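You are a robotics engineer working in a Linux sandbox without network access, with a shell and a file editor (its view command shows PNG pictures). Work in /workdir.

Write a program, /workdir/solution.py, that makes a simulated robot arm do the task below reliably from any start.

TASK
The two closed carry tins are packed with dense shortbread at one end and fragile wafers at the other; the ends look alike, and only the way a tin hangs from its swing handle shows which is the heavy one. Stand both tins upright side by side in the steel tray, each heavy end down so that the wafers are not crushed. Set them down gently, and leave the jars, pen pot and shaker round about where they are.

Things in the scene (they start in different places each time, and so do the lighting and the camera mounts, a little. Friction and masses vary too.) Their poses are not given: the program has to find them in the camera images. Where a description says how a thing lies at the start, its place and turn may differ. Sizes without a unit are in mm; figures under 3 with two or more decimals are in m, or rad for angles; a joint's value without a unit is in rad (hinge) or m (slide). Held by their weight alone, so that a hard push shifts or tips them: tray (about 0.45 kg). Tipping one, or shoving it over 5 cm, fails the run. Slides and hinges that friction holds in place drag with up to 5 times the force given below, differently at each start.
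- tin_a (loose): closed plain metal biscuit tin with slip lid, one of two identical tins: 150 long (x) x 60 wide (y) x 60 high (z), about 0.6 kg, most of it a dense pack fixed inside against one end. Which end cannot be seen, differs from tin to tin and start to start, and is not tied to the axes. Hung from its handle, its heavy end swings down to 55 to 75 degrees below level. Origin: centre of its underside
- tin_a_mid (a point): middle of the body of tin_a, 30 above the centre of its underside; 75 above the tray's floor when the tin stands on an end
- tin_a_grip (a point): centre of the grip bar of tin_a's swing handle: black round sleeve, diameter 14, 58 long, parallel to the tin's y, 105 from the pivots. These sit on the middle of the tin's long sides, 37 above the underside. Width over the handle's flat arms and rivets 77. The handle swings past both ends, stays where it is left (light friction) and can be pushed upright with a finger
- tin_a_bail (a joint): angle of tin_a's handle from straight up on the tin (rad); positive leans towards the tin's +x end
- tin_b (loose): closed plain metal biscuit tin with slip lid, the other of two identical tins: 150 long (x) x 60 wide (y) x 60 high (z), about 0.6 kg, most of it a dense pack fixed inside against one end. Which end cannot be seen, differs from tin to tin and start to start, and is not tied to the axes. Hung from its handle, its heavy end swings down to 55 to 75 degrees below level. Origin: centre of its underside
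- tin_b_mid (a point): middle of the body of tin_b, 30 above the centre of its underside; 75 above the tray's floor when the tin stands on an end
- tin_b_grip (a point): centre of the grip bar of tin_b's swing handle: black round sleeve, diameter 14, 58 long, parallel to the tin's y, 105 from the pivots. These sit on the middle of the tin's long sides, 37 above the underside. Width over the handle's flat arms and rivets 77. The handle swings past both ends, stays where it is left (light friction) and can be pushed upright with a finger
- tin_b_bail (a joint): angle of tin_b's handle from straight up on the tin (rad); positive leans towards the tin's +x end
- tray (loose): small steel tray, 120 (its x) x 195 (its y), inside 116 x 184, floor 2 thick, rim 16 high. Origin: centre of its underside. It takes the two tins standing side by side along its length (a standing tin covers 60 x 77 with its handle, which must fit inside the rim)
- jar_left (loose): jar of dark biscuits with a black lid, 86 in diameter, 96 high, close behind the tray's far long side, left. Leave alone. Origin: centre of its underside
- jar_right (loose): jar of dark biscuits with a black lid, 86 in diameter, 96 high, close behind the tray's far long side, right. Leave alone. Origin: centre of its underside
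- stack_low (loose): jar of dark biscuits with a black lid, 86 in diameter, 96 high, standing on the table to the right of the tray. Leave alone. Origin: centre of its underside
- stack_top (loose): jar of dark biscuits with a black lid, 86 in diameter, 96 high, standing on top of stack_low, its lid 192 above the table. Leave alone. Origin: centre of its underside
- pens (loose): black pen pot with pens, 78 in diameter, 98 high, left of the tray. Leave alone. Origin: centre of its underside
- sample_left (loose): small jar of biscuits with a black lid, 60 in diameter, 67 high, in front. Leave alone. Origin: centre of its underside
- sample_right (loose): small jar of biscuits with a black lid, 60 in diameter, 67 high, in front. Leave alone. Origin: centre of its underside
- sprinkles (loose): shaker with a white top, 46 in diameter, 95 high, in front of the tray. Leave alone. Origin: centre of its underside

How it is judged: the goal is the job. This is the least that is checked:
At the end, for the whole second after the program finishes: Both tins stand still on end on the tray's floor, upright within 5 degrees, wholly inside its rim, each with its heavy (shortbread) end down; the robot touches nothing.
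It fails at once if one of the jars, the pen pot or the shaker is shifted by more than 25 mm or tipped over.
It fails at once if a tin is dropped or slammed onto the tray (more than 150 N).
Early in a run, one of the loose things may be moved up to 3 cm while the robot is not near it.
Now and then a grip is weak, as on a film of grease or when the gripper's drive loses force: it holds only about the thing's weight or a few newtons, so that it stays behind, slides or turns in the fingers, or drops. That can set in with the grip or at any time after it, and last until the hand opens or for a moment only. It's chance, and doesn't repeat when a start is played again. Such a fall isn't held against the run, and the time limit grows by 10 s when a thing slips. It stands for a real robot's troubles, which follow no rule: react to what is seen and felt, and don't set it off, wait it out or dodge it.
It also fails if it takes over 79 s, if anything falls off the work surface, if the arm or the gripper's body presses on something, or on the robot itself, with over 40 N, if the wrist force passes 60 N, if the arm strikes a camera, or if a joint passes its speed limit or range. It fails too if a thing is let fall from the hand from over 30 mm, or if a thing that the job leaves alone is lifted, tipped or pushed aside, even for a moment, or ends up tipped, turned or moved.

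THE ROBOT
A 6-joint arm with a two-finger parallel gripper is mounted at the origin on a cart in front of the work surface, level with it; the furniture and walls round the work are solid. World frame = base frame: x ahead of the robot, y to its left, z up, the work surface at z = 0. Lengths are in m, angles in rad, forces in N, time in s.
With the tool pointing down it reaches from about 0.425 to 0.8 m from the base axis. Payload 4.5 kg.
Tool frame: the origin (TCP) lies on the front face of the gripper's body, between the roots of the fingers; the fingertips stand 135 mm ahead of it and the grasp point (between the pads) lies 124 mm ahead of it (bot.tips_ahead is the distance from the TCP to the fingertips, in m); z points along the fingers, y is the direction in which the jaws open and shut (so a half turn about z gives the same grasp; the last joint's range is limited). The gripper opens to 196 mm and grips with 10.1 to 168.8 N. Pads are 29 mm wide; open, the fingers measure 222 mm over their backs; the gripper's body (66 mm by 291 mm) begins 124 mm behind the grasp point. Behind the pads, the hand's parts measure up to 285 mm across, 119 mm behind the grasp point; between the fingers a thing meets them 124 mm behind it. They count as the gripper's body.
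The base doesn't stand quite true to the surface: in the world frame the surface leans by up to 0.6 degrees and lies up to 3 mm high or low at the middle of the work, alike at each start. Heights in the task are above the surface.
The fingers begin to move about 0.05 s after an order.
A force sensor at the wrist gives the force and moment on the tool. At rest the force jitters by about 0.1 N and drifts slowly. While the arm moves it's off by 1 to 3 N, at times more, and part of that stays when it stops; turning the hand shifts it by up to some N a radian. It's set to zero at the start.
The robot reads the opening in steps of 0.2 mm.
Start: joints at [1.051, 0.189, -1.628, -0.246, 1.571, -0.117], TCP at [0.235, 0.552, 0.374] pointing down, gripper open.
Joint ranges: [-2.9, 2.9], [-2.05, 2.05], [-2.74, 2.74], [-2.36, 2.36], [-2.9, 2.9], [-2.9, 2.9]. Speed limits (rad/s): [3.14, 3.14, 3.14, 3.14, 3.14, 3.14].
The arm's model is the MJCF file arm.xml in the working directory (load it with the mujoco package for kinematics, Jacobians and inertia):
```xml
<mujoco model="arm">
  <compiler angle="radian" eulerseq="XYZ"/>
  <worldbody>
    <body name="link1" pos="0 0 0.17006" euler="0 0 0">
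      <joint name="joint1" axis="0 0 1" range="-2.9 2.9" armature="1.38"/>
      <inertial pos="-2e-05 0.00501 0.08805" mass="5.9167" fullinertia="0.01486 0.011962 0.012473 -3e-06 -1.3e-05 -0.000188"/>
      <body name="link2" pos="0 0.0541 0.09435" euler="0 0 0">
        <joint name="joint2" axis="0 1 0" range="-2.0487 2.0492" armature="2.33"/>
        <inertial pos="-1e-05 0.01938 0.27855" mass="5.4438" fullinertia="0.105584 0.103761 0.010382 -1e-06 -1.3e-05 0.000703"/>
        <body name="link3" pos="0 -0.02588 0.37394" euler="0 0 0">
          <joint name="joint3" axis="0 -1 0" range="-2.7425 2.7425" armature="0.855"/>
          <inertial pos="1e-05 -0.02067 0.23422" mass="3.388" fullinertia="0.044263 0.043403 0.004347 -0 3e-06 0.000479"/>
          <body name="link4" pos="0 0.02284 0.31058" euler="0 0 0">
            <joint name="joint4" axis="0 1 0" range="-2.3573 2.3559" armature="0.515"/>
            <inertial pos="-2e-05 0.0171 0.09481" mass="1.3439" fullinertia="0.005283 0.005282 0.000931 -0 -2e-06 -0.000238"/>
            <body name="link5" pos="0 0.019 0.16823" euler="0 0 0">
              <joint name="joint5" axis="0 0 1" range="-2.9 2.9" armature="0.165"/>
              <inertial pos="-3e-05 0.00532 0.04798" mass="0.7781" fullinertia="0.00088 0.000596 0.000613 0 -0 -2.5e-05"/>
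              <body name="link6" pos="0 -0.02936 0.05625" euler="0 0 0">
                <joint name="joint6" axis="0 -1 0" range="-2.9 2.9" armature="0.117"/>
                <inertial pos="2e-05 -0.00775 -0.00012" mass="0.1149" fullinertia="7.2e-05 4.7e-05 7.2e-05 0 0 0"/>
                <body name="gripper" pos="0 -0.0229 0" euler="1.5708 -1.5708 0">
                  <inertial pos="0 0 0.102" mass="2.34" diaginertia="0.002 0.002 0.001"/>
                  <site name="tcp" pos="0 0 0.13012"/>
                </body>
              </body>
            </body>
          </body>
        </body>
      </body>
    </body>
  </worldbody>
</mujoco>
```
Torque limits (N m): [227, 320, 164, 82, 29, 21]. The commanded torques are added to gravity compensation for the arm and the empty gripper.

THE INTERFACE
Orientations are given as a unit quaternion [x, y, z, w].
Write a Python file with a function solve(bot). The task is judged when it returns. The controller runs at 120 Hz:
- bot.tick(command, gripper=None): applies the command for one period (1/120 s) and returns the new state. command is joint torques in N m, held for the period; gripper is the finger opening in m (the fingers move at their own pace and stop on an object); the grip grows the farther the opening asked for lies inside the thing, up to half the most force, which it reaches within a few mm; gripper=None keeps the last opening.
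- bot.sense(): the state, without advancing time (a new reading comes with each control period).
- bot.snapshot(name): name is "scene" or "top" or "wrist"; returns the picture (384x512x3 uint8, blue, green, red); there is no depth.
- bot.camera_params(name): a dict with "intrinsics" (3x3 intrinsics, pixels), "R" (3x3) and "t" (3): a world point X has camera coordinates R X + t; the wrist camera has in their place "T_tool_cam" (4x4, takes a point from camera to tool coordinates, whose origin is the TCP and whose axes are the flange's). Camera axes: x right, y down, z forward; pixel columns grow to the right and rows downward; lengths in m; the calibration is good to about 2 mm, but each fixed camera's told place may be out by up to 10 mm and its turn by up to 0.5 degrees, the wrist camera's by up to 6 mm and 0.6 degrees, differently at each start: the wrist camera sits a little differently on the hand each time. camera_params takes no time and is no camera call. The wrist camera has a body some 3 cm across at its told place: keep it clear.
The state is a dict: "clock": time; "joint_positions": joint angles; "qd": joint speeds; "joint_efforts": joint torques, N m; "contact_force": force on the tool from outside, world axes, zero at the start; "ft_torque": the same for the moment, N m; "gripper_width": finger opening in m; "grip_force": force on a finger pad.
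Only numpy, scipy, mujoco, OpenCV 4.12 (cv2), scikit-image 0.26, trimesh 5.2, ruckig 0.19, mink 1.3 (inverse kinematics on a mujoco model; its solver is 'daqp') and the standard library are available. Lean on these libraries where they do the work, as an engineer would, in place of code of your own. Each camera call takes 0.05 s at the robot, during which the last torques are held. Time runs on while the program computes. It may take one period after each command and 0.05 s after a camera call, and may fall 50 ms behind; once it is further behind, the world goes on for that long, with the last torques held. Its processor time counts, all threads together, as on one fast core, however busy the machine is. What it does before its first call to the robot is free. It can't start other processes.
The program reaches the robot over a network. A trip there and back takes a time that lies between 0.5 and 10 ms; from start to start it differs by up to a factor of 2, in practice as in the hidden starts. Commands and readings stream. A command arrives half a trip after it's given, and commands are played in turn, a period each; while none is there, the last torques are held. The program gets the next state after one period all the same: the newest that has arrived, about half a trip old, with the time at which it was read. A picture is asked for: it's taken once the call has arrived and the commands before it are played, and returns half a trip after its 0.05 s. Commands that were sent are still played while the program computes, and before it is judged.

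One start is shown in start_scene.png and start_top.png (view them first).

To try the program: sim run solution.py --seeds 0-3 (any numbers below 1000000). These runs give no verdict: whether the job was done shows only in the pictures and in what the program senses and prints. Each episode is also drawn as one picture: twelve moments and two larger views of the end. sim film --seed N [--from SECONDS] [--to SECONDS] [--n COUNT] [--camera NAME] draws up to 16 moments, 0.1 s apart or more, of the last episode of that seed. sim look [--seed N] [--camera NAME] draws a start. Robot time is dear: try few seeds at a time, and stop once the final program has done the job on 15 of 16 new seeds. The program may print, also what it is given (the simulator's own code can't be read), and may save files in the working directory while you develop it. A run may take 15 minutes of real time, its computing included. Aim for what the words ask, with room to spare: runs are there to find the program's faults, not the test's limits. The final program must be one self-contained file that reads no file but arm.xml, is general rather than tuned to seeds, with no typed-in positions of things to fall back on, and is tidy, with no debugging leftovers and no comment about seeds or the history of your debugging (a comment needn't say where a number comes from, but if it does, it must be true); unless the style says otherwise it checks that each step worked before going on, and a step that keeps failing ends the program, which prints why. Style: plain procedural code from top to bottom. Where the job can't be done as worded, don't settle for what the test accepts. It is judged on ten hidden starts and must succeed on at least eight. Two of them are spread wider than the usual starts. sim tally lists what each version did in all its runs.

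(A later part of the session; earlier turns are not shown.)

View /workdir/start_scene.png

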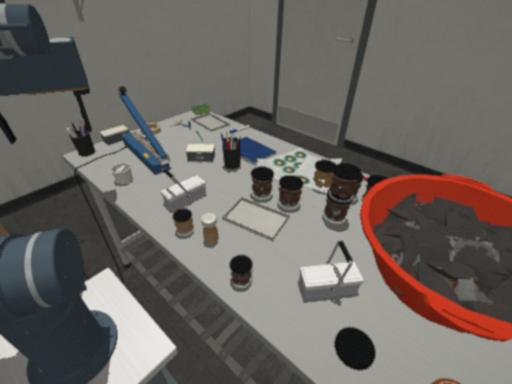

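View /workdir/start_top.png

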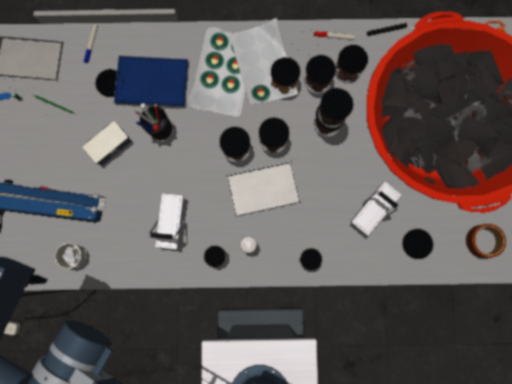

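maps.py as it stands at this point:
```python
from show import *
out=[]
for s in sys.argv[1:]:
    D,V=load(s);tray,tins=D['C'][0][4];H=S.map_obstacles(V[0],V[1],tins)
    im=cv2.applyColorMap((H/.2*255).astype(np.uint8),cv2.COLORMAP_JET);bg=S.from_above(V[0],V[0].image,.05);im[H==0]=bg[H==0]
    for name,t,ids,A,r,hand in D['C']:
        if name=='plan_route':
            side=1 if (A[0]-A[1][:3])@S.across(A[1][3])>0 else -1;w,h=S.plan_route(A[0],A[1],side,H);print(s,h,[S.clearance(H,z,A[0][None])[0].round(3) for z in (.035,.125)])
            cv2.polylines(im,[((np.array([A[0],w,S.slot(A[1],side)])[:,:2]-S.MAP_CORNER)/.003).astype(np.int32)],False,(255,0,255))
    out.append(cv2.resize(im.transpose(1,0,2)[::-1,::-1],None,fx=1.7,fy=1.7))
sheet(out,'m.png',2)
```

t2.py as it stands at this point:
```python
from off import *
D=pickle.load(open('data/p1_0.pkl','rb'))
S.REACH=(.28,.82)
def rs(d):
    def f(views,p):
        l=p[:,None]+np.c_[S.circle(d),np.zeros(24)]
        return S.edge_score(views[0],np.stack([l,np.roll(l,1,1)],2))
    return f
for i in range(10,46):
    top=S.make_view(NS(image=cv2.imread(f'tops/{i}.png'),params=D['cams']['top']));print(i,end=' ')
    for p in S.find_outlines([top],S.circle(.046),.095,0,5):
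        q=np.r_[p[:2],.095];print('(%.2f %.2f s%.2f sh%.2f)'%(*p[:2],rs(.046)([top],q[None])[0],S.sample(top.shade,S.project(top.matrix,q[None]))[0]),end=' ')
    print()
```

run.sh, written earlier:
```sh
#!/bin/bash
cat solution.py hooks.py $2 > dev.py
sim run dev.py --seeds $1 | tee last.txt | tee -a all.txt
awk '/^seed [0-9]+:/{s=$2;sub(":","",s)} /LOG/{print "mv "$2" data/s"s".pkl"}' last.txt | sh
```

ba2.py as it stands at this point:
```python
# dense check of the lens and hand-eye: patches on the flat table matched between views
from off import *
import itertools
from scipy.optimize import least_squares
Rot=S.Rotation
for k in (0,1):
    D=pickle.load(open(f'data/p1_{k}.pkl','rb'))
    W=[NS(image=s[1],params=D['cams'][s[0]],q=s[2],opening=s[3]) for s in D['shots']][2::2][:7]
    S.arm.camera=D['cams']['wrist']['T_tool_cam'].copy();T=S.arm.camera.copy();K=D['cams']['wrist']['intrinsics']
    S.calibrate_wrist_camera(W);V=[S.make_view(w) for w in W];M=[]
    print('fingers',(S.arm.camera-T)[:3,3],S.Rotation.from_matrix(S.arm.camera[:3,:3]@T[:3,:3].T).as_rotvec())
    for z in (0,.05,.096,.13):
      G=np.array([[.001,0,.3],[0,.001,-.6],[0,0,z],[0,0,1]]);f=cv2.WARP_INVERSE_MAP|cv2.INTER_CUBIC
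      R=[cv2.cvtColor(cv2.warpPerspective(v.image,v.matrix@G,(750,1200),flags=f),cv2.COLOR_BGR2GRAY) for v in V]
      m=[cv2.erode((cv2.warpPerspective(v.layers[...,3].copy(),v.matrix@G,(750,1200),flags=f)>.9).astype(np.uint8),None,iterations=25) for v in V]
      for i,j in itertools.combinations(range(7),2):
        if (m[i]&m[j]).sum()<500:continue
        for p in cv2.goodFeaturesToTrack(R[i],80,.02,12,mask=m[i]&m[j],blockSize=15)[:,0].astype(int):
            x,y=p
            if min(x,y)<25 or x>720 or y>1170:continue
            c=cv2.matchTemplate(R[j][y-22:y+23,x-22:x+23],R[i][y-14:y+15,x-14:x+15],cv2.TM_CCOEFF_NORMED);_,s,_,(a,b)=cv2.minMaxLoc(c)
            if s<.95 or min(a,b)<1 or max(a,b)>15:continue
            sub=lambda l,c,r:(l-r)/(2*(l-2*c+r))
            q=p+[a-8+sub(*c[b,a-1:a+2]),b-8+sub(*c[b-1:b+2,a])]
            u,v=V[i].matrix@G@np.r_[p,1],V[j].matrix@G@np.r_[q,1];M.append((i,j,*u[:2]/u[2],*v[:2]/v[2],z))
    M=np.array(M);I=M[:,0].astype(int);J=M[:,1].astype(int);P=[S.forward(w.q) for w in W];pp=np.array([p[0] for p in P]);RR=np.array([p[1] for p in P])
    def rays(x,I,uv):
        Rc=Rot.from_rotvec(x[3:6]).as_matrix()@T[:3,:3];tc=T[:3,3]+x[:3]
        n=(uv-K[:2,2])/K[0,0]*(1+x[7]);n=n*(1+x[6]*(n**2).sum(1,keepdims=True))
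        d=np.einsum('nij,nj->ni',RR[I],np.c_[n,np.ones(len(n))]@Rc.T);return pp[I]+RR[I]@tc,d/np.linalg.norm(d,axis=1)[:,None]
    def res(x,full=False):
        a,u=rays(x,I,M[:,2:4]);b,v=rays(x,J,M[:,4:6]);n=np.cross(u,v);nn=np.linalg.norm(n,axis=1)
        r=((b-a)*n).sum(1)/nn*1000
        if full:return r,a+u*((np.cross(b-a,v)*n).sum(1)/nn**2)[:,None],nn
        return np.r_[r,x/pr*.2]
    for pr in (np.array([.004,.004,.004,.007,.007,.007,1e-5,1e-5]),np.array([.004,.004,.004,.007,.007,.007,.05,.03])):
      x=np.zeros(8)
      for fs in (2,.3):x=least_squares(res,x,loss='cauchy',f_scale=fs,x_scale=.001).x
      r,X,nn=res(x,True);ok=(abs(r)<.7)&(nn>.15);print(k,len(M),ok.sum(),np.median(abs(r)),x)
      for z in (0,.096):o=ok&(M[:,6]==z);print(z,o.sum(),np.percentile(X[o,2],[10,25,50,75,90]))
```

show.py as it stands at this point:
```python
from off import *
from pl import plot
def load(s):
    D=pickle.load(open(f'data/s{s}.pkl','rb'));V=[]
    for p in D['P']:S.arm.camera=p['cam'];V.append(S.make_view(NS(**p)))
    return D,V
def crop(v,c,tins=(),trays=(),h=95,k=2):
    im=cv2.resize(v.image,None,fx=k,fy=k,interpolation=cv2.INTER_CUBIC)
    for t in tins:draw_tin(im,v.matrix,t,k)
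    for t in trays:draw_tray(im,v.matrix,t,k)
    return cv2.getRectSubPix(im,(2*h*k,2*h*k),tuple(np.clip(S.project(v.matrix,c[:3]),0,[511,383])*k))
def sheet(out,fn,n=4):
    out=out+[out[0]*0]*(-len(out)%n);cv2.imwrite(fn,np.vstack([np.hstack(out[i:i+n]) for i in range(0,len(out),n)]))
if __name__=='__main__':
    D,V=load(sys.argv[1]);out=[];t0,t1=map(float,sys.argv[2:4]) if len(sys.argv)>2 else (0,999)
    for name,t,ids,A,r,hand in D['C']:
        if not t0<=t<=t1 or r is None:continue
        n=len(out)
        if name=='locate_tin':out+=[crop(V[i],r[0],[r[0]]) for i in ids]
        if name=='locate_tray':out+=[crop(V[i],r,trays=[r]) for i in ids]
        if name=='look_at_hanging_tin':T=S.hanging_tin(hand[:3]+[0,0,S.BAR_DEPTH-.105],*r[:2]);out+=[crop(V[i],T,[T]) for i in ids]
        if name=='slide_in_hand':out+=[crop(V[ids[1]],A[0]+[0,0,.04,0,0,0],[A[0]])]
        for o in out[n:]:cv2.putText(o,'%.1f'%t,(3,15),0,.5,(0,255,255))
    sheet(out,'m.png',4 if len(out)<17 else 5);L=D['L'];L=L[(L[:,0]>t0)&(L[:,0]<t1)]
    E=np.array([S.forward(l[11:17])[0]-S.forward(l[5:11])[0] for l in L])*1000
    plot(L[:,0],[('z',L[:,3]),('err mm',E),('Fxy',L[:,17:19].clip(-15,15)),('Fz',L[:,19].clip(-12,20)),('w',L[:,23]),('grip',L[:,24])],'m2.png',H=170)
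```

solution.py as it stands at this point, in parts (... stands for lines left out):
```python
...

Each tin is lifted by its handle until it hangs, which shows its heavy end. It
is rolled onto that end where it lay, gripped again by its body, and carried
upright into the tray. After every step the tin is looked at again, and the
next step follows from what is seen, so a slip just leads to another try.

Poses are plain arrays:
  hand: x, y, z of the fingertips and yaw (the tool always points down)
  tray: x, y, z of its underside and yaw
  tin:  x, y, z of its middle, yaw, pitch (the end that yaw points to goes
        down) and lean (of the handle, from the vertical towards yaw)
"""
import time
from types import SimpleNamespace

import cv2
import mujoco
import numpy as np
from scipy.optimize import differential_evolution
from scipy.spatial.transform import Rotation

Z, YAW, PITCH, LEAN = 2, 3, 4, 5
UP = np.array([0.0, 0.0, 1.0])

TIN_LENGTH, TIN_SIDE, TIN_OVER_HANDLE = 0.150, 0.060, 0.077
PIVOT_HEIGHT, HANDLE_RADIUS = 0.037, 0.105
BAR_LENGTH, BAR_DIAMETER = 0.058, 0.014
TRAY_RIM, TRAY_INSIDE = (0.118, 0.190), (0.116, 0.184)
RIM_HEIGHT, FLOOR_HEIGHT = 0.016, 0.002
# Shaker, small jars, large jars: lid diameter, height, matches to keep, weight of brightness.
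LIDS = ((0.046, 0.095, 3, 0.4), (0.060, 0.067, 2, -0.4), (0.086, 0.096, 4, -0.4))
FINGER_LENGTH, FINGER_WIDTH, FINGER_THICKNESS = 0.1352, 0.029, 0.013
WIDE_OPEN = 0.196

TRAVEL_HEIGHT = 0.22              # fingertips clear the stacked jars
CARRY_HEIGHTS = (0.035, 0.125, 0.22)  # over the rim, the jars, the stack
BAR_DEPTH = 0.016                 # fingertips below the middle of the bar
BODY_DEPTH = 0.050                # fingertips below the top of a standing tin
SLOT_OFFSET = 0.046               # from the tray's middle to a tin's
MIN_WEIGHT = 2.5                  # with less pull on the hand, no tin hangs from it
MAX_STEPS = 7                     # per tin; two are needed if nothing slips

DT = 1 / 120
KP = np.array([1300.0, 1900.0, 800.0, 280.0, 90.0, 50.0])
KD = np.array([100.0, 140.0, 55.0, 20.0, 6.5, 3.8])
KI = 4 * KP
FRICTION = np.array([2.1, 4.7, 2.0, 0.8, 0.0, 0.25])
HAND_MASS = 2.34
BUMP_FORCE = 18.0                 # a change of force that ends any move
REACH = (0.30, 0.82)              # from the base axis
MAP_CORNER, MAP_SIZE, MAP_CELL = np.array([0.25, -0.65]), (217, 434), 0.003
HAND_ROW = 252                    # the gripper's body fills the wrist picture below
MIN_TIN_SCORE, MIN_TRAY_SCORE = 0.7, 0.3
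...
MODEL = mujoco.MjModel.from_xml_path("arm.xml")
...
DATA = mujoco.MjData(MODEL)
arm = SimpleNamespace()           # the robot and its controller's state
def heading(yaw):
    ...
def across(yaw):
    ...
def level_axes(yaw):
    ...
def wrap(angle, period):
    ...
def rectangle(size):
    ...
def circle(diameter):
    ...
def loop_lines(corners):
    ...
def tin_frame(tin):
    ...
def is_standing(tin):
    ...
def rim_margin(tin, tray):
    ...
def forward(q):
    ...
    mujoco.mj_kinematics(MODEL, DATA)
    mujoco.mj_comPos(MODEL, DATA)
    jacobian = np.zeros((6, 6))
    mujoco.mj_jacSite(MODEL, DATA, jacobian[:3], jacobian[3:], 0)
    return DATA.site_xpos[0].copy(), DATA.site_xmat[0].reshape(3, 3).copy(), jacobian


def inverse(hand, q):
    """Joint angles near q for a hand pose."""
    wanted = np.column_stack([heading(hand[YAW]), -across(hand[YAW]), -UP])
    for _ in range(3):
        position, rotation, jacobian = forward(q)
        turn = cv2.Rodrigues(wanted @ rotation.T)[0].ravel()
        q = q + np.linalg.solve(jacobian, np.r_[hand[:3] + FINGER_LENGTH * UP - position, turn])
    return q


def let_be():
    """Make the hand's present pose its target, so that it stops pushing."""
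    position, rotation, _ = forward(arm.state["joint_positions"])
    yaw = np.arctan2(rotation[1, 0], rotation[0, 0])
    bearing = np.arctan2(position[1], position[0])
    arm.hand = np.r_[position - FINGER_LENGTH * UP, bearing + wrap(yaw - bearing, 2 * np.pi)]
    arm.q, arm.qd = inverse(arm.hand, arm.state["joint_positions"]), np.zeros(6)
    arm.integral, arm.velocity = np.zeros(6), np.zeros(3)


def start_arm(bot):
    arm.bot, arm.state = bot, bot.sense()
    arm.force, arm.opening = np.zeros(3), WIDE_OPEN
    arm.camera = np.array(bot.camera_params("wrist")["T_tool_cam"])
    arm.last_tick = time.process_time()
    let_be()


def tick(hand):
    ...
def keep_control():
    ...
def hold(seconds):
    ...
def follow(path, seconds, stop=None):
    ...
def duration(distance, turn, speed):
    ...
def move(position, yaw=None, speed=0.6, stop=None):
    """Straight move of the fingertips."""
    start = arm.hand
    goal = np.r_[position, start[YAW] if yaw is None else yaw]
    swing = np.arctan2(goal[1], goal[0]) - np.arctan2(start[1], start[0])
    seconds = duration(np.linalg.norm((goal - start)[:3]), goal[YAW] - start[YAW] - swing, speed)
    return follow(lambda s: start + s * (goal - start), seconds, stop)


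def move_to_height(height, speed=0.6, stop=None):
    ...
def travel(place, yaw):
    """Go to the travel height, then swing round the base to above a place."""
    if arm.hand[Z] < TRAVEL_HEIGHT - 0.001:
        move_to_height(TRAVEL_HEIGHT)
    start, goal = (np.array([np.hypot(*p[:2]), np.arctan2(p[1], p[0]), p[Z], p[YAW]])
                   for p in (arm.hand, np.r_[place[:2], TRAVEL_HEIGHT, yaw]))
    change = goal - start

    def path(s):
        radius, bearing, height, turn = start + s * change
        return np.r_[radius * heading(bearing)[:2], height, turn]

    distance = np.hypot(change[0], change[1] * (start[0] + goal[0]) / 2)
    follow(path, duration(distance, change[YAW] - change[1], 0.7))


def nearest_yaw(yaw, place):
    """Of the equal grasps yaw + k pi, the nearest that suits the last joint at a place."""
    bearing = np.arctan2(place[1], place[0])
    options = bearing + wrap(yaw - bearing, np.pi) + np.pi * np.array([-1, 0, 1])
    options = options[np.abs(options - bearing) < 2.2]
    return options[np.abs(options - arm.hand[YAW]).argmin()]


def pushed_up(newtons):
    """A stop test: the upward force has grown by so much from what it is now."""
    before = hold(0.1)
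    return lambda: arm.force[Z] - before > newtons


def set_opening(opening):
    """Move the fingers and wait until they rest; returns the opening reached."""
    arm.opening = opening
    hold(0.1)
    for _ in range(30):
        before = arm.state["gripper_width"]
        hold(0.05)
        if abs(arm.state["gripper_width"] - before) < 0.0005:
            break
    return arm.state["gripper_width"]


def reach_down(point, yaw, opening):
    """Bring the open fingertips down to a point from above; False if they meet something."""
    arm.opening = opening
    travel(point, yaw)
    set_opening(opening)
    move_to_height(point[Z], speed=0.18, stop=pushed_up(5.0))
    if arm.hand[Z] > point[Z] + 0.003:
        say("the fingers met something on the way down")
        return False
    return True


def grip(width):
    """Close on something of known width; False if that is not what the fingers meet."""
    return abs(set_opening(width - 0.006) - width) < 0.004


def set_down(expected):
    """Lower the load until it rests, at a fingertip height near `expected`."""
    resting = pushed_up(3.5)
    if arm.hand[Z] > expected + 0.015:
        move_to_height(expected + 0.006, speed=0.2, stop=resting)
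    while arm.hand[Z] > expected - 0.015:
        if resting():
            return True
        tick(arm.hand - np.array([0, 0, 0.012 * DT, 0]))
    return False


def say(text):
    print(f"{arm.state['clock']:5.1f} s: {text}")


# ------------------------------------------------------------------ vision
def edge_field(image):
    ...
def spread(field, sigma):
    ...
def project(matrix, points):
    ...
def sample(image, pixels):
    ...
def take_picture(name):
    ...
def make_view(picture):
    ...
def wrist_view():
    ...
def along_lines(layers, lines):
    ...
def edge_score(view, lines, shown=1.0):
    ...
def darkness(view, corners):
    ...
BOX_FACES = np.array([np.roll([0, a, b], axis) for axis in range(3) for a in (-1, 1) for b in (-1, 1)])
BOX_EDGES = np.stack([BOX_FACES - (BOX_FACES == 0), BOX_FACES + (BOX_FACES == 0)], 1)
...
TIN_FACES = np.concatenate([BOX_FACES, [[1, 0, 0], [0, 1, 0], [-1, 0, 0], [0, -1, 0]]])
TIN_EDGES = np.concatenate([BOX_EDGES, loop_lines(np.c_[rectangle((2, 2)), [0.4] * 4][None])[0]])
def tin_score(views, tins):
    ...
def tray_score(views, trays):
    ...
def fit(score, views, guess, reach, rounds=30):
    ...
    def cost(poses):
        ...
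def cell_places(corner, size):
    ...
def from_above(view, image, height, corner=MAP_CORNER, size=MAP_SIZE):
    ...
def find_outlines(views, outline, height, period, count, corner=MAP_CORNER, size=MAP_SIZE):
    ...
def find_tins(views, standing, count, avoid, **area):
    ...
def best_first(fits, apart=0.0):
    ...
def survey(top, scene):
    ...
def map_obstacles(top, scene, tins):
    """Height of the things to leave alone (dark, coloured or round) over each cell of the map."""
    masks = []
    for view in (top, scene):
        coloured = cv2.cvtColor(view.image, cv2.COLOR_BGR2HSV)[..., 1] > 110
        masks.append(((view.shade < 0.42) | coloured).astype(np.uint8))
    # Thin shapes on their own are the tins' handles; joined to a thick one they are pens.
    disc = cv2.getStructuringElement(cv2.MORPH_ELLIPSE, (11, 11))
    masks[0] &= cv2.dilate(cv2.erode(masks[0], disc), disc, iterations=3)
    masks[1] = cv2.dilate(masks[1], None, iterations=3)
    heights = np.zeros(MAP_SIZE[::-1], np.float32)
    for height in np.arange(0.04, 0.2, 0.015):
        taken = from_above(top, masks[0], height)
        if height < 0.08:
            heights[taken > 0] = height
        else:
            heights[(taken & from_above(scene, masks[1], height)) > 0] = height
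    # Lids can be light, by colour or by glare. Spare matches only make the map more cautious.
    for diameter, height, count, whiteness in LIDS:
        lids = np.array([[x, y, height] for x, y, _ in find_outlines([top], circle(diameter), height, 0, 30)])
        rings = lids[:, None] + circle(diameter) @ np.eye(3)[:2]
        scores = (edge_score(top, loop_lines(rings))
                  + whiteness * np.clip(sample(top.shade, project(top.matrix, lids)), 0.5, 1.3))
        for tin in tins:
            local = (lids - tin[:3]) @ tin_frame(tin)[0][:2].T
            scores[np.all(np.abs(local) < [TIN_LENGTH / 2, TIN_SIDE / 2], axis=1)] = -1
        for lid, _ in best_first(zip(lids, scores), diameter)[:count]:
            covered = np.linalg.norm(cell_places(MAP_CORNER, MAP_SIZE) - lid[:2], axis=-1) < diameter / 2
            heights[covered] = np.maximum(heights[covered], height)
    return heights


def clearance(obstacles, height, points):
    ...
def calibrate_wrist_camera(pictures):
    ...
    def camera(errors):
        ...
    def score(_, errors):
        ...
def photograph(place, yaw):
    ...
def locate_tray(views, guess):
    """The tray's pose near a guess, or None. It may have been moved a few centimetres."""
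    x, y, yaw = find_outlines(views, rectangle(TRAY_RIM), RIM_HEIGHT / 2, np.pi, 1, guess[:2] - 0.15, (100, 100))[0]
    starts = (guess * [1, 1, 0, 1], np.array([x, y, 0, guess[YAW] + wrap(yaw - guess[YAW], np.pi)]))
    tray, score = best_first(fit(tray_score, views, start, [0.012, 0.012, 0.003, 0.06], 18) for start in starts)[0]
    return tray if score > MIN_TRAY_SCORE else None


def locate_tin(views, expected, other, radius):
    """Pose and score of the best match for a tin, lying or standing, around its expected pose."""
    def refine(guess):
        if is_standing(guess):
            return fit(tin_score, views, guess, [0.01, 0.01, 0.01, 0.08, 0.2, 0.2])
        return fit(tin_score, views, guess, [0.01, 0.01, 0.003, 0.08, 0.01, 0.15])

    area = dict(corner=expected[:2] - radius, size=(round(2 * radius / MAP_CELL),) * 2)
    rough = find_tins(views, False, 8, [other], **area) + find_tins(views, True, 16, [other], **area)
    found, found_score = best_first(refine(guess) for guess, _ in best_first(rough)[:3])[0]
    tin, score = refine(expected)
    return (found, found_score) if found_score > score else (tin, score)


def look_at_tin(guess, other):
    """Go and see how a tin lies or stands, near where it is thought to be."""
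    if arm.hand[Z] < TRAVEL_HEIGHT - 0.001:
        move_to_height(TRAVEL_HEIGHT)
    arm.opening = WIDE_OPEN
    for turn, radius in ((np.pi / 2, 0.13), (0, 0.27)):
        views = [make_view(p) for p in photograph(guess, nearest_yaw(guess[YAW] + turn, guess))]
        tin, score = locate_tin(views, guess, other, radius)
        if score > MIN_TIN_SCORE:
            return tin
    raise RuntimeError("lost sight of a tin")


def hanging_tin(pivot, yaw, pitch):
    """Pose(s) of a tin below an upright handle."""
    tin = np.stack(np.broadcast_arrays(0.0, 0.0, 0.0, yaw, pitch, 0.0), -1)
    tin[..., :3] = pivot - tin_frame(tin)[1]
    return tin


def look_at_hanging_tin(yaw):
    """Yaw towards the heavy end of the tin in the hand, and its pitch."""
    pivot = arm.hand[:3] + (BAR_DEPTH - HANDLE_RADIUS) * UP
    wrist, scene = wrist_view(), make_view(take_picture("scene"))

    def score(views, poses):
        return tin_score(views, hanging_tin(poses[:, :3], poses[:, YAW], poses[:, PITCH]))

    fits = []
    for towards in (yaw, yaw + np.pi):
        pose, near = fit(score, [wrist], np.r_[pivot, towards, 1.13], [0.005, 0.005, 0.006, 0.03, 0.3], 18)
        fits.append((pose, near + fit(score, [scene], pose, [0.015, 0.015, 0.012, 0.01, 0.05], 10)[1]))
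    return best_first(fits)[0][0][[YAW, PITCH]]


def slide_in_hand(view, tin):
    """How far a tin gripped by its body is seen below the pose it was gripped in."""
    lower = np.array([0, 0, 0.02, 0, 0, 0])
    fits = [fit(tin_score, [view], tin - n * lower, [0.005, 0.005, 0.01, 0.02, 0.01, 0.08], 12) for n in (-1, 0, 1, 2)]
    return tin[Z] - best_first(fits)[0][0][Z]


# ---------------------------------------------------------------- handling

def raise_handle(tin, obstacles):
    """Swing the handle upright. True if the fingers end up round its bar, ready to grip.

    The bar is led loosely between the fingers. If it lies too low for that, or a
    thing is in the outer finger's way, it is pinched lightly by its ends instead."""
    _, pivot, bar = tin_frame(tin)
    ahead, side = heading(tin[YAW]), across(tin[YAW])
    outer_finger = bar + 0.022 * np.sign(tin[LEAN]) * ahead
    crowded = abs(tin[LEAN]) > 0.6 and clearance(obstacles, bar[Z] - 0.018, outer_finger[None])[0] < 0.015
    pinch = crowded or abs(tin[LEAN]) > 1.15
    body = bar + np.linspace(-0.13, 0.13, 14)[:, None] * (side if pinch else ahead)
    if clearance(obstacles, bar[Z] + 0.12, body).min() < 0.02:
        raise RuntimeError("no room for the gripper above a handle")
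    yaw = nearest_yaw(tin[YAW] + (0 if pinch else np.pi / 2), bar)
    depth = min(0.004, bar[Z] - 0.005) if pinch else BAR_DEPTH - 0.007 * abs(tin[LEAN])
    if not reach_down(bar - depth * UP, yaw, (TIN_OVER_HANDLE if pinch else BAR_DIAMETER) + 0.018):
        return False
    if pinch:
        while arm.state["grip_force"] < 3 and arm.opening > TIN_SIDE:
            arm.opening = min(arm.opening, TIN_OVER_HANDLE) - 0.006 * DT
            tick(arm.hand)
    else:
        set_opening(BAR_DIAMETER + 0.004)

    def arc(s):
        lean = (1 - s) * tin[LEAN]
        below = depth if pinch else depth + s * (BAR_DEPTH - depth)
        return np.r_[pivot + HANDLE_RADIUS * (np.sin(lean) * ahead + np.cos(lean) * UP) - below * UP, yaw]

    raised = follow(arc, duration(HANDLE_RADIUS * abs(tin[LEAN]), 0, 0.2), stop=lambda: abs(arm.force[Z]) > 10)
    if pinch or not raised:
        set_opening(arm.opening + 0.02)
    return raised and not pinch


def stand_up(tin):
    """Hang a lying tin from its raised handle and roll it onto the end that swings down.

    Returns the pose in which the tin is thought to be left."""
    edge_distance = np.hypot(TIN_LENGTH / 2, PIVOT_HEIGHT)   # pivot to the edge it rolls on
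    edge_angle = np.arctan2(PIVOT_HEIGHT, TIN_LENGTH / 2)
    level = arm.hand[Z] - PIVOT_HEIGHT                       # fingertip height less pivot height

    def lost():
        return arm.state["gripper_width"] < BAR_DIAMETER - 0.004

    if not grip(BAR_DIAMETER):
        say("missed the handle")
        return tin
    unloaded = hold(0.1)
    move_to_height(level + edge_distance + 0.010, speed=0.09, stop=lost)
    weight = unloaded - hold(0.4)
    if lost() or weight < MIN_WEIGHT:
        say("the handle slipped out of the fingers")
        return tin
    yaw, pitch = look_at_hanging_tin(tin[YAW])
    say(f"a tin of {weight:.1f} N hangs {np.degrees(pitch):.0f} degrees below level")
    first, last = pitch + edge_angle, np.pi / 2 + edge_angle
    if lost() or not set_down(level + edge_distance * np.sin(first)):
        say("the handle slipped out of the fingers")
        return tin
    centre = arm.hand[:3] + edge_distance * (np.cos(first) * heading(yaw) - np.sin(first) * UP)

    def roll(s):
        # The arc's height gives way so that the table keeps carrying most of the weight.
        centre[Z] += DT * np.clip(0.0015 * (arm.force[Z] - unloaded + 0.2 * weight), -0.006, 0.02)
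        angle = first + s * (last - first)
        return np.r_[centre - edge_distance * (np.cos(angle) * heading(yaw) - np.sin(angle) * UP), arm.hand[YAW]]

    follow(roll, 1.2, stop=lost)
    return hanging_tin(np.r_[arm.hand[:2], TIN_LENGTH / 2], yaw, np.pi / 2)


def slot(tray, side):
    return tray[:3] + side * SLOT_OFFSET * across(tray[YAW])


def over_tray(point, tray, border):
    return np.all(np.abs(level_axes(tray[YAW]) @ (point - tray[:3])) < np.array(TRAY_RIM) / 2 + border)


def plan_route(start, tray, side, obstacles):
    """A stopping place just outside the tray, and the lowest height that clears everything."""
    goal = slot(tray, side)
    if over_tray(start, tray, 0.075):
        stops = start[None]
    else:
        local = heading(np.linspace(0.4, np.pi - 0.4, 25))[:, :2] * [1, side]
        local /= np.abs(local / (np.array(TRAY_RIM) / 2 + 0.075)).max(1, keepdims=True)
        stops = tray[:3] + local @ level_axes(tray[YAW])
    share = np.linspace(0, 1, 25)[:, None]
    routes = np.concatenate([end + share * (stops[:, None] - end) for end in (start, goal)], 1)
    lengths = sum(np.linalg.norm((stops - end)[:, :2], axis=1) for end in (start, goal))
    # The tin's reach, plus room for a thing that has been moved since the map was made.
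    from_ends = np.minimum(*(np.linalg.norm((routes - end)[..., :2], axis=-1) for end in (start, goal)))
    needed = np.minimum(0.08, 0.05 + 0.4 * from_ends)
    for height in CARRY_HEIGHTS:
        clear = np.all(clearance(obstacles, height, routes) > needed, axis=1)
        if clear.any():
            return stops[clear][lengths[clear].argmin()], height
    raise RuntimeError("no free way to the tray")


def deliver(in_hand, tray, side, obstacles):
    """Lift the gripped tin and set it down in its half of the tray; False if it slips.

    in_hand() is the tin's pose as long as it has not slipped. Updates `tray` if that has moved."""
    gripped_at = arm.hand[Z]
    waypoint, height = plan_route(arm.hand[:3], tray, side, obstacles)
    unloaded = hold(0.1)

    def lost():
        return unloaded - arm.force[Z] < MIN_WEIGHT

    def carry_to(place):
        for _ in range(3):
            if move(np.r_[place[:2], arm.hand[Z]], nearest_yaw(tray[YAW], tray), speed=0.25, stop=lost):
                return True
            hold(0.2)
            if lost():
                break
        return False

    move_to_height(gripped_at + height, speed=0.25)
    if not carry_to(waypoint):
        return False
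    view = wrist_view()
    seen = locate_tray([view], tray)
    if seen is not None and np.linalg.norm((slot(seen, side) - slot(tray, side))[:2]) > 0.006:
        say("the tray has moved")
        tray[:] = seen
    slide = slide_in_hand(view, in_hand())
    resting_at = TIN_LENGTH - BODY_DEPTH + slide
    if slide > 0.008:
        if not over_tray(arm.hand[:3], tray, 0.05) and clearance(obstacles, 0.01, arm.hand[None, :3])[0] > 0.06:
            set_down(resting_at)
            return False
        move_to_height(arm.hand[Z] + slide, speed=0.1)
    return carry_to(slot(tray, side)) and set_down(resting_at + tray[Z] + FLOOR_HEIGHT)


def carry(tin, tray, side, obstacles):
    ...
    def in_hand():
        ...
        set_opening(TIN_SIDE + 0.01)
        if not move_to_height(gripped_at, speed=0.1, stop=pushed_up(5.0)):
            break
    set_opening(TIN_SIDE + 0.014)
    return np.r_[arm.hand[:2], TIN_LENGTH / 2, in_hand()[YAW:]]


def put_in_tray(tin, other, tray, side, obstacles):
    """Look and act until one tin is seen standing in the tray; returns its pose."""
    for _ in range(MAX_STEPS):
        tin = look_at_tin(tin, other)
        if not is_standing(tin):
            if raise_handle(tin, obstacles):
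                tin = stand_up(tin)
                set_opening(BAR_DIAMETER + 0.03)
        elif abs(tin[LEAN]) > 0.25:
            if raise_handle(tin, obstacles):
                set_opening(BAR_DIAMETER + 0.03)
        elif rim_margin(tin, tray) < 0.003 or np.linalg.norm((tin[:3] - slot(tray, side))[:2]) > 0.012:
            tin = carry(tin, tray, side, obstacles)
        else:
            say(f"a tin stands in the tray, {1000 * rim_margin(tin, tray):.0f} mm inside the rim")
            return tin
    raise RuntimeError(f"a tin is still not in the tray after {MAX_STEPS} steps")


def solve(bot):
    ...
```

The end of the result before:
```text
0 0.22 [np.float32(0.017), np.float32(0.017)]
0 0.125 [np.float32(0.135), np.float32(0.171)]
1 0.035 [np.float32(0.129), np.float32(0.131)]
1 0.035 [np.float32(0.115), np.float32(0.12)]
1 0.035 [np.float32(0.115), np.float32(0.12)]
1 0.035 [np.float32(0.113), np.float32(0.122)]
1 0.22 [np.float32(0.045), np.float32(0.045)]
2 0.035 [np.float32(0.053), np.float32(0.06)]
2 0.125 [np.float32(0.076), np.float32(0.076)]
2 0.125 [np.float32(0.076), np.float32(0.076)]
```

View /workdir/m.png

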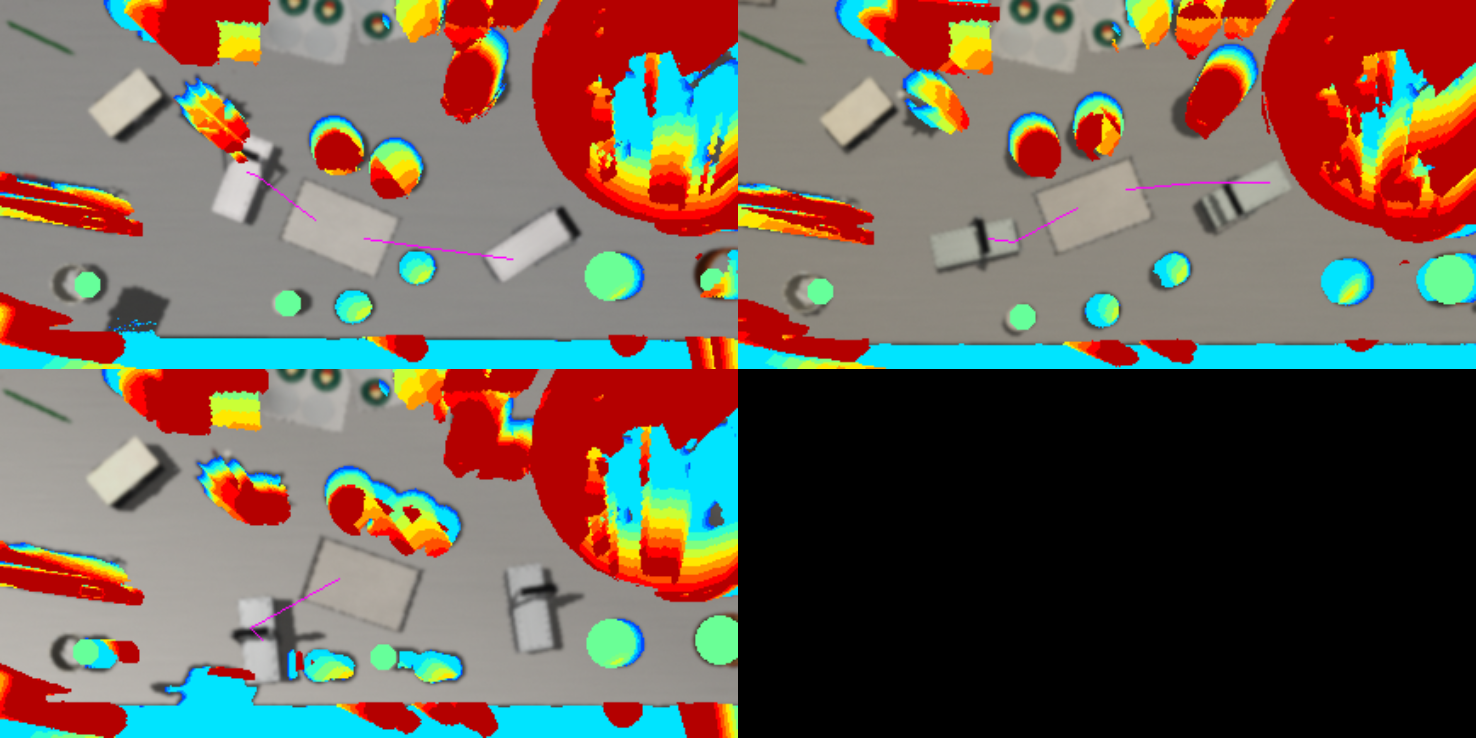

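```bash
cd /workdir; cat > ed.py <<'E'
s=open('solution.py').read()
def rep(a,b):
    global s
    assert s.count(a)==1,(s.count(a),a);s=s.replace(a,b)
def sub(start,end,new):
    global s
    a=s.index(start);b=s.index(end,a);s=s[:a]+new+s[b:]
def save():open('solution.py','w').write(s)
E
python - <<'E'
from ed import *
rep("hand: x, y, z of the fingertips and yaw (the tool always points down)","hand: x, y, z of the fingertips, yaw (of the tool's x axis) and tilt (about\n        that axis, from pointing straight down)")
rep("Z, YAW, PITCH, LEAN = 2, 3, 4, 5","Z, YAW, TILT, PITCH, LEAN = 2, 3, 4, 4, 5")
sub("def inverse","def let_be",'''def tool_up(hand):
    """Direction from the fingertips to the wrist."""
    return np.cos(hand[TILT]) * UP - np.sin(hand[TILT]) * across(hand[YAW])


def inverse(hand, q):
    """Joint angles near q for a hand pose."""
    up, ahead = tool_up(hand), heading(hand[YAW])
    wanted = np.column_stack([ahead, np.cross(ahead, up), -up])
    for _ in range(20):
        position, rotation, jacobian = forward(q)
        error = np.r_[hand[:3] + FINGER_LENGTH * up - position, Rotation.from_matrix(wanted @ rotation.T).as_rotvec()]
        if np.abs(error).max() < 1e-8:
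            break
        q = q + np.clip(np.linalg.solve(jacobian, error), -0.2, 0.2)
    return q


''')
rep('''    arm.hand = np.r_[position - FINGER_LENGTH * UP, bearing + wrap(yaw - bearing, 2 * np.pi)]''','''    arm.hand = np.r_[position + FINGER_LENGTH * rotation[:, 2], bearing + wrap(yaw - bearing, 2 * np.pi),
                     np.arcsin(rotation[:, 2] @ across(yaw))]''')
rep("start[YAW] if yaw is None else yaw]","start[YAW] if yaw is None else yaw, start[TILT]]")
sub("    start, goal = (np.array([np.hypot","def nearest_yaw",'''    start, goal = (np.r_[np.hypot(*hand[:2]), np.arctan2(hand[1], hand[0]), hand[Z:]]
                   for hand in (arm.hand, np.r_[place[:2], TRAVEL_HEIGHT, yaw, 0]))
    change = goal - start

    def path(s):
        polar = start + s * change
        return np.r_[polar[0] * heading(polar[1])[:2], polar[Z:]]

    distance = np.linalg.norm(change * [1, (start[0] + goal[0]) / 2, 1, 0, 0.5])
    follow(path, duration(distance, change[YAW] - change[1], 0.7))


''')
sub("def set_down","def say",'''def set_down(expected):
    """Lower the load until it rests, at a fingertip height near `expected`."""
    resting = pushed_up(3.5)
    move_to_height(expected + 0.005, speed=0.2, stop=resting)
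    while arm.hand[Z] > expected - 0.015:
        if resting():
            return True
        tick(arm.hand - np.r_[0.012 * DT * UP, 0, 0])
    return False


''')
sub("    masks = []\n","    heights = np.zeros",'''    masks = []
    for view in (top, scene):
        coloured = cv2.cvtColor(view.image, cv2.COLOR_BGR2HSV)[..., 1] > 110
        mask = ((view.shade < 0.33) | coloured).astype(np.uint8)
        for tin in tins:
            axes, _, bar = tin_frame(tin)
            ends = project(view.matrix, bar + np.outer([-0.5, 0.5], BAR_LENGTH * axes[1]))
            cv2.line(mask, *ends.round().astype(int).tolist(), 0, 9)
        masks.append(mask)
    # Thin shapes count only if joined to a thick one, as pens are to their pot.
    disc = cv2.getStructuringElement(cv2.MORPH_ELLIPSE, (9, 9))
    masks[0] &= cv2.dilate(cv2.erode(masks[0], disc), disc, iterations=5)
    masks[1] = cv2.dilate(masks[1], None, iterations=3)
''')
sub("def locate_tin","    area = dict",'''def locate_tin(views, expected, other, radius):
    """Pose and score of the best match for a tin, lying or standing, around its expected pose."""
    def refine(guess, askew):
        return fit(tin_score, views, guess, [0.01, 0.01, 0.01, 0.08, 0.3, 0.2] if askew
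                   else [0.01, 0.01, 0.004, 0.08, 0.015, 0.2], 24)

''')
sub("    found, found_score","def look_at_tin",'''    found = best_first(refine(guess, is_standing(guess)) for guess, _ in best_first(rough)[:3])[0]
    there = refine(expected, False)
    return found if found[1] > there[1] + 0.08 else there


''')
sub("def hanging_tin","# ---------------------------------------------------------------- handling",'''def hung_from(bar, angles):
    """Pose(s) of a tin with its grip bar at a given place."""
    tin = np.concatenate([np.zeros_like(bar), angles], -1)
    tin[..., :3] = bar - tin_frame(tin)[2]
    return tin


def look_at_hanging_tin(yaws):
    """Pose of the tin that hangs from the hand, its heavy end towards one of `yaws`."""
    bar = arm.hand[:3] + BAR_DEPTH * tool_up(arm.hand)
    wrist, scene = wrist_view(), make_view(take_picture("scene"))

    def score(views, poses):
        return tin_score(views, hung_from(poses[:, :3], poses[:, YAW:]))

    fits = []
    for yaw in yaws:
        guess = np.r_[bar, yaw, 1.13, tool_up(arm.hand) @ heading(yaw)]
        pose, near = best_first(fit(score, [wrist], guess, [0.003, 0.003, 0.008, 0.03, 0.35, lean], 20)
                                for lean in (0.08, 0.4))[0]
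        fits.append((pose, near + 0.4 * fit(score, [scene], pose, [0.015, 0.015, 0.012, 0.01, 0.05, 0.02], 8)[1]))
    return hung_from(bar, best_first(fits)[0][0][YAW:])


def height_seen(view, tin):
    """How far above a given pose a tin is seen."""
    offsets = np.arange(-0.045, 0.02, 0.001)
    return offsets[tin_score([view], tin + np.outer(offsets, np.eye(6)[Z])).argmax()]


''')
rep("abs(tin[LEAN]) > 1.15","abs(tin[LEAN]) > 1.05")
rep("else BAR_DEPTH - 0.007 * abs(tin[LEAN])","else BAR_DEPTH")
sub("    def arc(s):","def slot",'''    def arc(s):
        # The fingers climb a little along the bar, so that their friction helps it up.
        lean, below = (1 - s) * tin[LEAN], depth if pinch else depth - 0.01 * s * abs(tin[LEAN])
        return np.r_[pivot + HANDLE_RADIUS * (np.sin(lean) * ahead + np.cos(lean) * UP) - below * UP, yaw, 0]

    raised = follow(arc, duration(HANDLE_RADIUS * abs(tin[LEAN]), 0, 0.2), stop=lambda: abs(arm.force[Z]) > 10)
    if pinch or not raised:
        set_opening(arm.opening + 0.02)
        return False
    return move_to_height(pivot[Z] + HANDLE_RADIUS - BAR_DEPTH)


def bar_lost():
    return arm.state["gripper_width"] < BAR_DIAMETER - 0.004


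def steepen(tin):
    """Tip the handle towards the heavy end, so that its friction turns the hanging tin steeper."""
    start, ahead = arm.hand, heading(tin[YAW])

    def tipped(angle, back):
        drop = HANDLE_RADIUS * (np.cos(tin[LEAN]) - np.cos(tin[LEAN] + angle))
        return start - np.r_[back * ahead + drop * UP, 0, angle * np.sign(ahead @ across(start[YAW]))]

    wanted = min(0.4, ROLLING_PITCH + 0.1 - tin[PITCH])
    for angle, back in itertools.product((wanted, 0.7 * wanted), (-0.02, 0.0, 0.02, 0.04)):
        if ELBOW_RANGE[0] < inverse(tipped(angle, back), arm.q)[2] < ELBOW_RANGE[1]:
            follow(lambda s: tipped(s * angle, s * back), 0.5 + 1.2 * angle, stop=bar_lost)
            return


def roll_onto_end(tin, table, unloaded):
    """Set a hanging tin on its lowest edge and roll it upright, while the hand straightens."""
    radius, offset = np.hypot(TIN_LENGTH / 2, PIVOT_HEIGHT), np.arctan2(PIVOT_HEIGHT, TIN_LENGTH / 2)

    def from_edge(pitch):
        return radius * (np.sin(pitch + offset) * UP - np.cos(pitch + offset) * heading(tin[YAW]))

    from_pivot = arm.hand[:3] - tin_frame(tin)[1]
    if not set_down(table + (from_edge(tin[PITCH]) + from_pivot)[Z]):
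        return False
    edge, (yaw, tilt) = arm.hand[:3] - from_pivot - from_edge(tin[PITCH]), arm.hand[YAW:]

    def roll(s):
        # The arc gives way in height, so that the table carries just the tin's weight.
        edge[Z] += DT * np.clip(0.0015 * (arm.force[Z] - unloaded), -0.006, 0.02)
        pivot = edge + from_edge(tin[PITCH] + s * (np.pi / 2 - tin[PITCH]))
        return np.r_[pivot + Rotation.from_rotvec(-s * tilt * heading(yaw)).apply(from_pivot), yaw, (1 - s) * tilt]

    return follow(roll, 1.2, stop=bar_lost)


def stand_up(lying):
    """Hang a lying tin from its raised handle and stand it on the end that swings down.

    Returns the pose in which the tin is thought to be left."""
    if not grip(BAR_DIAMETER):
        say("missed the handle")
        return lying
    table, unloaded = lying[Z] - TIN_SIDE / 2, arm.unloaded
    move_to_height(arm.hand[Z] + HANDLE_LIFT, speed=0.1, stop=bar_lost)
    weight = unloaded - hold(0.3)
    if not bar_lost() and weight > MIN_WEIGHT:
        tin = look_at_hanging_tin([lying[YAW], lying[YAW] + np.pi])
        say(f"a tin of {weight:.1f} N hangs {np.degrees(tin[PITCH]):.0f} degrees below level")
        if tin[PITCH] < ROLLING_PITCH:
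            steepen(tin)
            tin = look_at_hanging_tin([tin[YAW]])
        if not bar_lost() and roll_onto_end(tin, table, unloaded):
            return np.r_[hung_from(arm.hand[:3], [tin[YAW], np.pi / 2, 0])[:2], table + TIN_LENGTH / 2, tin[YAW], np.pi / 2, 0]
    say("the handle slipped out of the fingers")
    return lying


''')
rep("import time\n","import itertools\nimport time\n")
rep("BODY_DEPTH = ","HANDLE_LIFT = 0.057               # leaves a hanging tin 10 mm above the table\nROLLING_PITCH = 1.19              # set down flatter than this, a tin may skid back\nBODY_DEPTH = ")
rep("REACH = ","ELBOW_RANGE = (-2.55, -0.5)       # neither folded up nor stretched out\nREACH = ")
rep('''    move_to_height(point[Z], speed=0.18, stop=pushed_up(5.0))
''','''    arm.unloaded = hold(0.1)
    move_to_height(point[Z], speed=0.2, stop=lambda: load() < -5)
''')
sub("def pushed_up","def set_opening",'''def load():
    """Downward pull on the hand, compared with when it last reached down empty."""
    return arm.unloaded - arm.force[Z]


def unburdened():
    return load() < MIN_WEIGHT


''')
rep("    resting = pushed_up(3.5)\n","")
rep("stop=resting)","stop=unburdened)");rep("if resting():","if unburdened():")
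rep("def roll_onto_end(tin, table, unloaded)","def roll_onto_end(tin, table)");rep("roll_onto_end(tin, table, unloaded)","roll_onto_end(tin, table)")
rep("0.0015 * (arm.force[Z] - unloaded)","-0.0015 * load()")
rep("table, unloaded = lying[Z] - TIN_SIDE / 2, arm.unloaded","table = lying[Z] - TIN_SIDE / 2")
rep("weight = unloaded - hold(0.3)","weight = arm.unloaded - hold(0.3)")
rep("abs(arm.force[Z]) > 10","abs(load()) > 10")
rep("arm.force, arm.opening = np.zeros(3), WIDE_OPEN","arm.force, arm.unloaded, arm.opening = np.zeros(3), 0.0, WIDE_OPEN")
rep("    arm.opening = WIDE_OPEN\n","    arm.opening = LOOKING_OPENING\n");rep("WIDE_OPEN = 0.196","WIDE_OPEN, LOOKING_OPENING = 0.196, 0.16")
rep("over_tray(start, tray, 0.075)","over_tray(start, tray, 0.045)")
sub("    # The tin's reach, plus","def deliver",'''    for height in CARRY_HEIGHTS:
        # Away from its ends a route leaves room for a thing moved since the map was made.
        room = clearance(obstacles, height, routes)
        needed = np.minimum(*(room[0, i] - 0.005 + 0.25 * np.linalg.norm((routes - routes[0, i])[..., :2], axis=-1)
                              for i in (0, len(share))))
        clear = np.all(room > np.minimum(needed, 0.08), axis=1) & (room[:, -1] > 0.06)
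        if clear.any():
            return stops[clear][lengths[clear].argmin()], height
    raise RuntimeError("no free way to the tray")


''')
sub("def deliver","def put_in_tray",'''def carry_to(place, yaw):
    """Level move with a tin in the hand; False if its weight leaves the hand."""
    for _ in range(3):
        if move(np.r_[place[:2], arm.hand[Z]], yaw, speed=0.25, stop=unburdened):
            return True
        hold(0.2)
        if unburdened():
            break
    return False


def deliver(tin, tray, side, obstacles):
    """Lift the gripped tin and set it down in its half of the tray; False if it slips.

    Updates `tray` if that is seen to have moved."""
    start, view = arm.hand, wrist_view()
    tin = fit(tin_score, [view], tin, [0.006, 0.006, 0.0005, 0.02, 0.005, 0.15], 14)[0]
    first_seen = height_seen(view, tin)
    waypoint, height = plan_route(start[:3], tray, side, obstacles)
    move_to_height(start[Z] + CARRY_HEIGHTS[0], speed=0.2)
    if unburdened() or (height > CARRY_HEIGHTS[0] and not move_to_height(start[Z] + height, 0.3, unburdened)):
        return False
    if not carry_to(waypoint, nearest_yaw(tray[YAW], tray)):
        return False

    view = wrist_view()
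    seen = locate_tray([view], tray)
    if seen is not None and np.linalg.norm((slot(seen, side) - slot(tray, side))[:2]) > 0.006:
        say("the tray has moved")
        tray[:] = seen
    turn = arm.hand[YAW] - start[YAW]
    carried = np.r_[arm.hand[:3] + Rotation.from_rotvec(turn * UP).apply(tin[:3] - start[:3]), tin[YAW:] + [turn, 0, 0]]
    slide = max(0.0, first_seen - height_seen(view, carried))
    if slide > 0.01:
        if not over_tray(arm.hand[:3], tray, 0.05) and clearance(obstacles, 0.01, arm.hand[None, :3])[0] > 0.06:
            set_down(start[Z] + slide)
            return False
        move_to_height(arm.hand[Z] + slide, speed=0.1)
    return (carry_to(slot(tray, side), nearest_yaw(tray[YAW], tray))
            and set_down(start[Z] + slide + FLOOR_HEIGHT))


def carry(tin, tray, side, obstacles):
    """Take a standing tin to the tray by its body, gripping it afresh if it slides down.

    Returns the pose in which the tin is thought to be left."""
    grip_height = TIN_LENGTH - BODY_DEPTH
    if not reach_down(np.r_[tin[:2], grip_height], nearest_yaw(tin[YAW] + np.pi / 2, tin), TIN_SIDE + 0.02):
        return tin
    turn = tin[YAW] - arm.hand[YAW]

    def under_hand():
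        return np.r_[arm.hand[:2], TIN_LENGTH / 2, arm.hand[YAW] + turn, np.pi / 2, tin[LEAN]]

    for _ in range(3):
        if not grip(TIN_SIDE):
            say("missed the tin's body")
            break
        if deliver(under_hand(), tray, side, obstacles):
            break
        say("the tin slipped")
        hold(0.3)
        if arm.state["gripper_width"] < TIN_SIDE - 0.004:
            break
        set_down(grip_height)
        set_opening(TIN_SIDE + 0.01)
        if not move_to_height(grip_height, speed=0.1, stop=lambda: load() < -5):
            break
    set_opening(TIN_SIDE + 0.014)
    return under_hand()


''')
rep("    move_to_height(start[Z] + CARRY_HEIGHTS[0], speed=0.2)\n    if unburdened() or (height > CARRY_HEIGHTS[0] and not move_to_height(start[Z] + height, 0.3, unburdened)):\n        return False\n    if not carry_to(waypoint, nearest_yaw(tray[YAW], tray)):",
"    lifted = move_to_height(start[Z] + height, 0.25, lambda: arm.hand[Z] > start[Z] + 0.012 and unburdened())\n    if not (lifted and carry_to(waypoint, nearest_yaw(tray[YAW], tray))):")
save()
h=open('hooks.py').read().replace("'slide_in_hand'","'height_seen'");open('hooks.py','w').write(h)
h=open('show.py').read().replace("T=S.hanging_tin(hand[:3]+[0,0,S.BAR_DEPTH-.105],*r[:2])","T=r").replace("'slide_in_hand'","'height_seen'");open('show.py','w').write(h)
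E
python maps.py 0 1 2; cat > t2.py <<'E'
from show import *
bf=S.best_first
def b2(f,a=0):
    r=bf(f,a);S.last=[round(float(x[1]),2) for x in r];return r
S.best_first=b2
for s in sys.argv[1:]:
    D,V=load(s);mv=S.make_view
    for name,t,ids,A,r,hand in D['C']:
        if name=='look_at_hanging_tin':
            S.arm.hand=np.r_[hand,0][:5];S.wrist_view=lambda:V[ids[0]];S.take_picture=lambda n:0;S.make_view=lambda p:V[ids[1]]
            y=r[0] if len(r)==2 else r[3];print(s,round(t,1),r[-3:],S.look_at_hanging_tin([y,y+np.pi])[3:],S.last)
    S.make_view=mv
E
python t2.py 0 1 2; ./run.sh 2
```

```text
0 0.035 [np.float32(0.04), np.float32(0.04)]
0 0.125 [np.float32(0.136), np.float32(0.171)]
1 0.035 [np.float32(0.129), np.float32(0.132)]
1 0.035 [np.float32(0.115), np.float32(0.123)]
1 0.035 [np.float32(0.115), np.float32(0.123)]
1 0.035 [np.float32(0.113), np.float32(0.124)]
1 0.035 [np.float32(0.045), np.float32(0.045)]
2 0.035 [np.float32(0.083), np.float32(0.181)]
2 0.035 [np.float32(0.112), np.float32(0.183)]
2 0.035 [np.float32(0.112), np.float32(0.183)]
0 11.3 [5.9206 1.2357] [ 5.9138  1.2339 -0.0012] [0.9, 0.52]
0 38.4 [2.1785 1.1939] [ 2.1485  1.0363 -0.0875] [0.93, 0.6]
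1 11.0 [4.9394 1.3049] [ 4.9434  1.3216 -0.0248] [0.86, 0.68]
1 48.8 [5.1915 1.1157] [ 5.1854  1.0008 -0.06  ] [0.99, 0.65]
2 11.5 [0.102 1.32 ] [0.095  1.3218 0.0103] [0.91, 0.72]
2 44.5 [0.137  0.9079] [0.1407 0.9095 0.0052] [0.92, 0.67]
2 55.5 [3.2678 1.2947] [ 6.4155  0.9391 -0.3743] [0.96, 0.68]
2 66.7 [0.1611 1.262 ] [ 0.1315  0.8503 -0.3998] [0.85, 0.68]
2 86.9 [0.1283 0.9121] [0.1247 0.9101 0.0078] [0.93, 0.66]
seed 2: ran (50.33 s, 1.57 s of it while the program computed)
  peaks (forces smoothed over 0.04 s; joint_speed as a share of its limit): {'wrist_N': 9.79, 'joint_speed': 0.64}
  printed:
       [3.7-3.8] locate_tray [ 0.5176  0.0116  0.0003 -0.3271] 
       [6.4-7.0] locate_tin (array([ 0.4131,  0.1866,  0.0328,  0.0988, -0.0144,  0.1007]), np.float64(1.1140260008602199)) 
       [11.2-11.5] look_at_hanging_tin [0.4051 0.186  0.0951 0.0847 1.3209 0.0115] 
     11.5 s: a tin of 5.4 N hangs 76 degrees below level
       [11.5-12.3] set_down True dz -0.0011
       [16.0-16.5] locate_tin (array([0.4242, 0.1885, 0.0748, 0.0981, 1.5759, 0.0147]), np.float64(0.9858100006506221)) 
       [18.7-18.7] height_seen 4.163336342344337e-17 
       [18.7-18.7] plan_route (array([0.4436, 0.2106, 0.0003]), 0.035) 
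       [20.2-20.3] locate_tray [ 0.517   0.0117  0.0013 -0.3226] 
       [20.3-20.3] height_seen -0.0009999999999999593 
       [21.7-22.4] set_down True dz -0.0003
       [25.0-25.5] locate_tin (array([0.5333, 0.0552, 0.0788, 1.2438, 1.5779, 0.0165]), np.float64(0.9663188518915257)) 
     25.5 s: a tin stands in the tray, 16 mm inside the rim
       [27.5-28.0] locate_tin (array([ 0.4699, -0.2874,  0.0339,  0.1513,  0.0014,  0.2368]), np.float64(1.113741911595279)) 
       [32.3-32.6] look_at_hanging_tin [ 0.4628 -0.2884  0.0938  0.134   0.9404  0.0148] 
     32.6 s: a tin of 6.5 N hangs 54 degrees below level
       [33.6-33.9] look_at_hanging_tin [ 0.4543 -0.2901  0.0939  0.1506  1.2746  0.3362] 
       [33.9-34.6] set_down True dz -0.0014
       [38.3-38.8] locate_tin (array([ 0.474 , -0.2882,  0.076 ,  0.1543,  1.5695,  0.012 ]), np.float64(0.9909622138973053)) 
       [41.0-41.0] height_seen 0.0010000000000000425 
       [41.0-41.0] plan_route (array([ 0.463 , -0.1494,  0.0003]), 0.125) 
       [43.2-43.2] locate_tray [ 0.5189  0.0135  0.0028 -0.333 ] 
       [43.2-43.2] height_seen 0.0020000000000000434 
       [44.2-45.8] set_down True dz -0.0014
       [48.3-48.8] locate_tin (array([ 0.5035, -0.032 ,  0.0788,  1.2517,  1.5783,  0.0164]), np.float64(0.9784084205706073)) 
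     48.8 s: a tin stands in the tray, 16 mm inside the rim
     48.8 s: both tins stand in the tray
    LOG data/r_f8be1a.pkl
seed 2 drawn, picture: /workdir/pics/film_8_2.png
1 run
```

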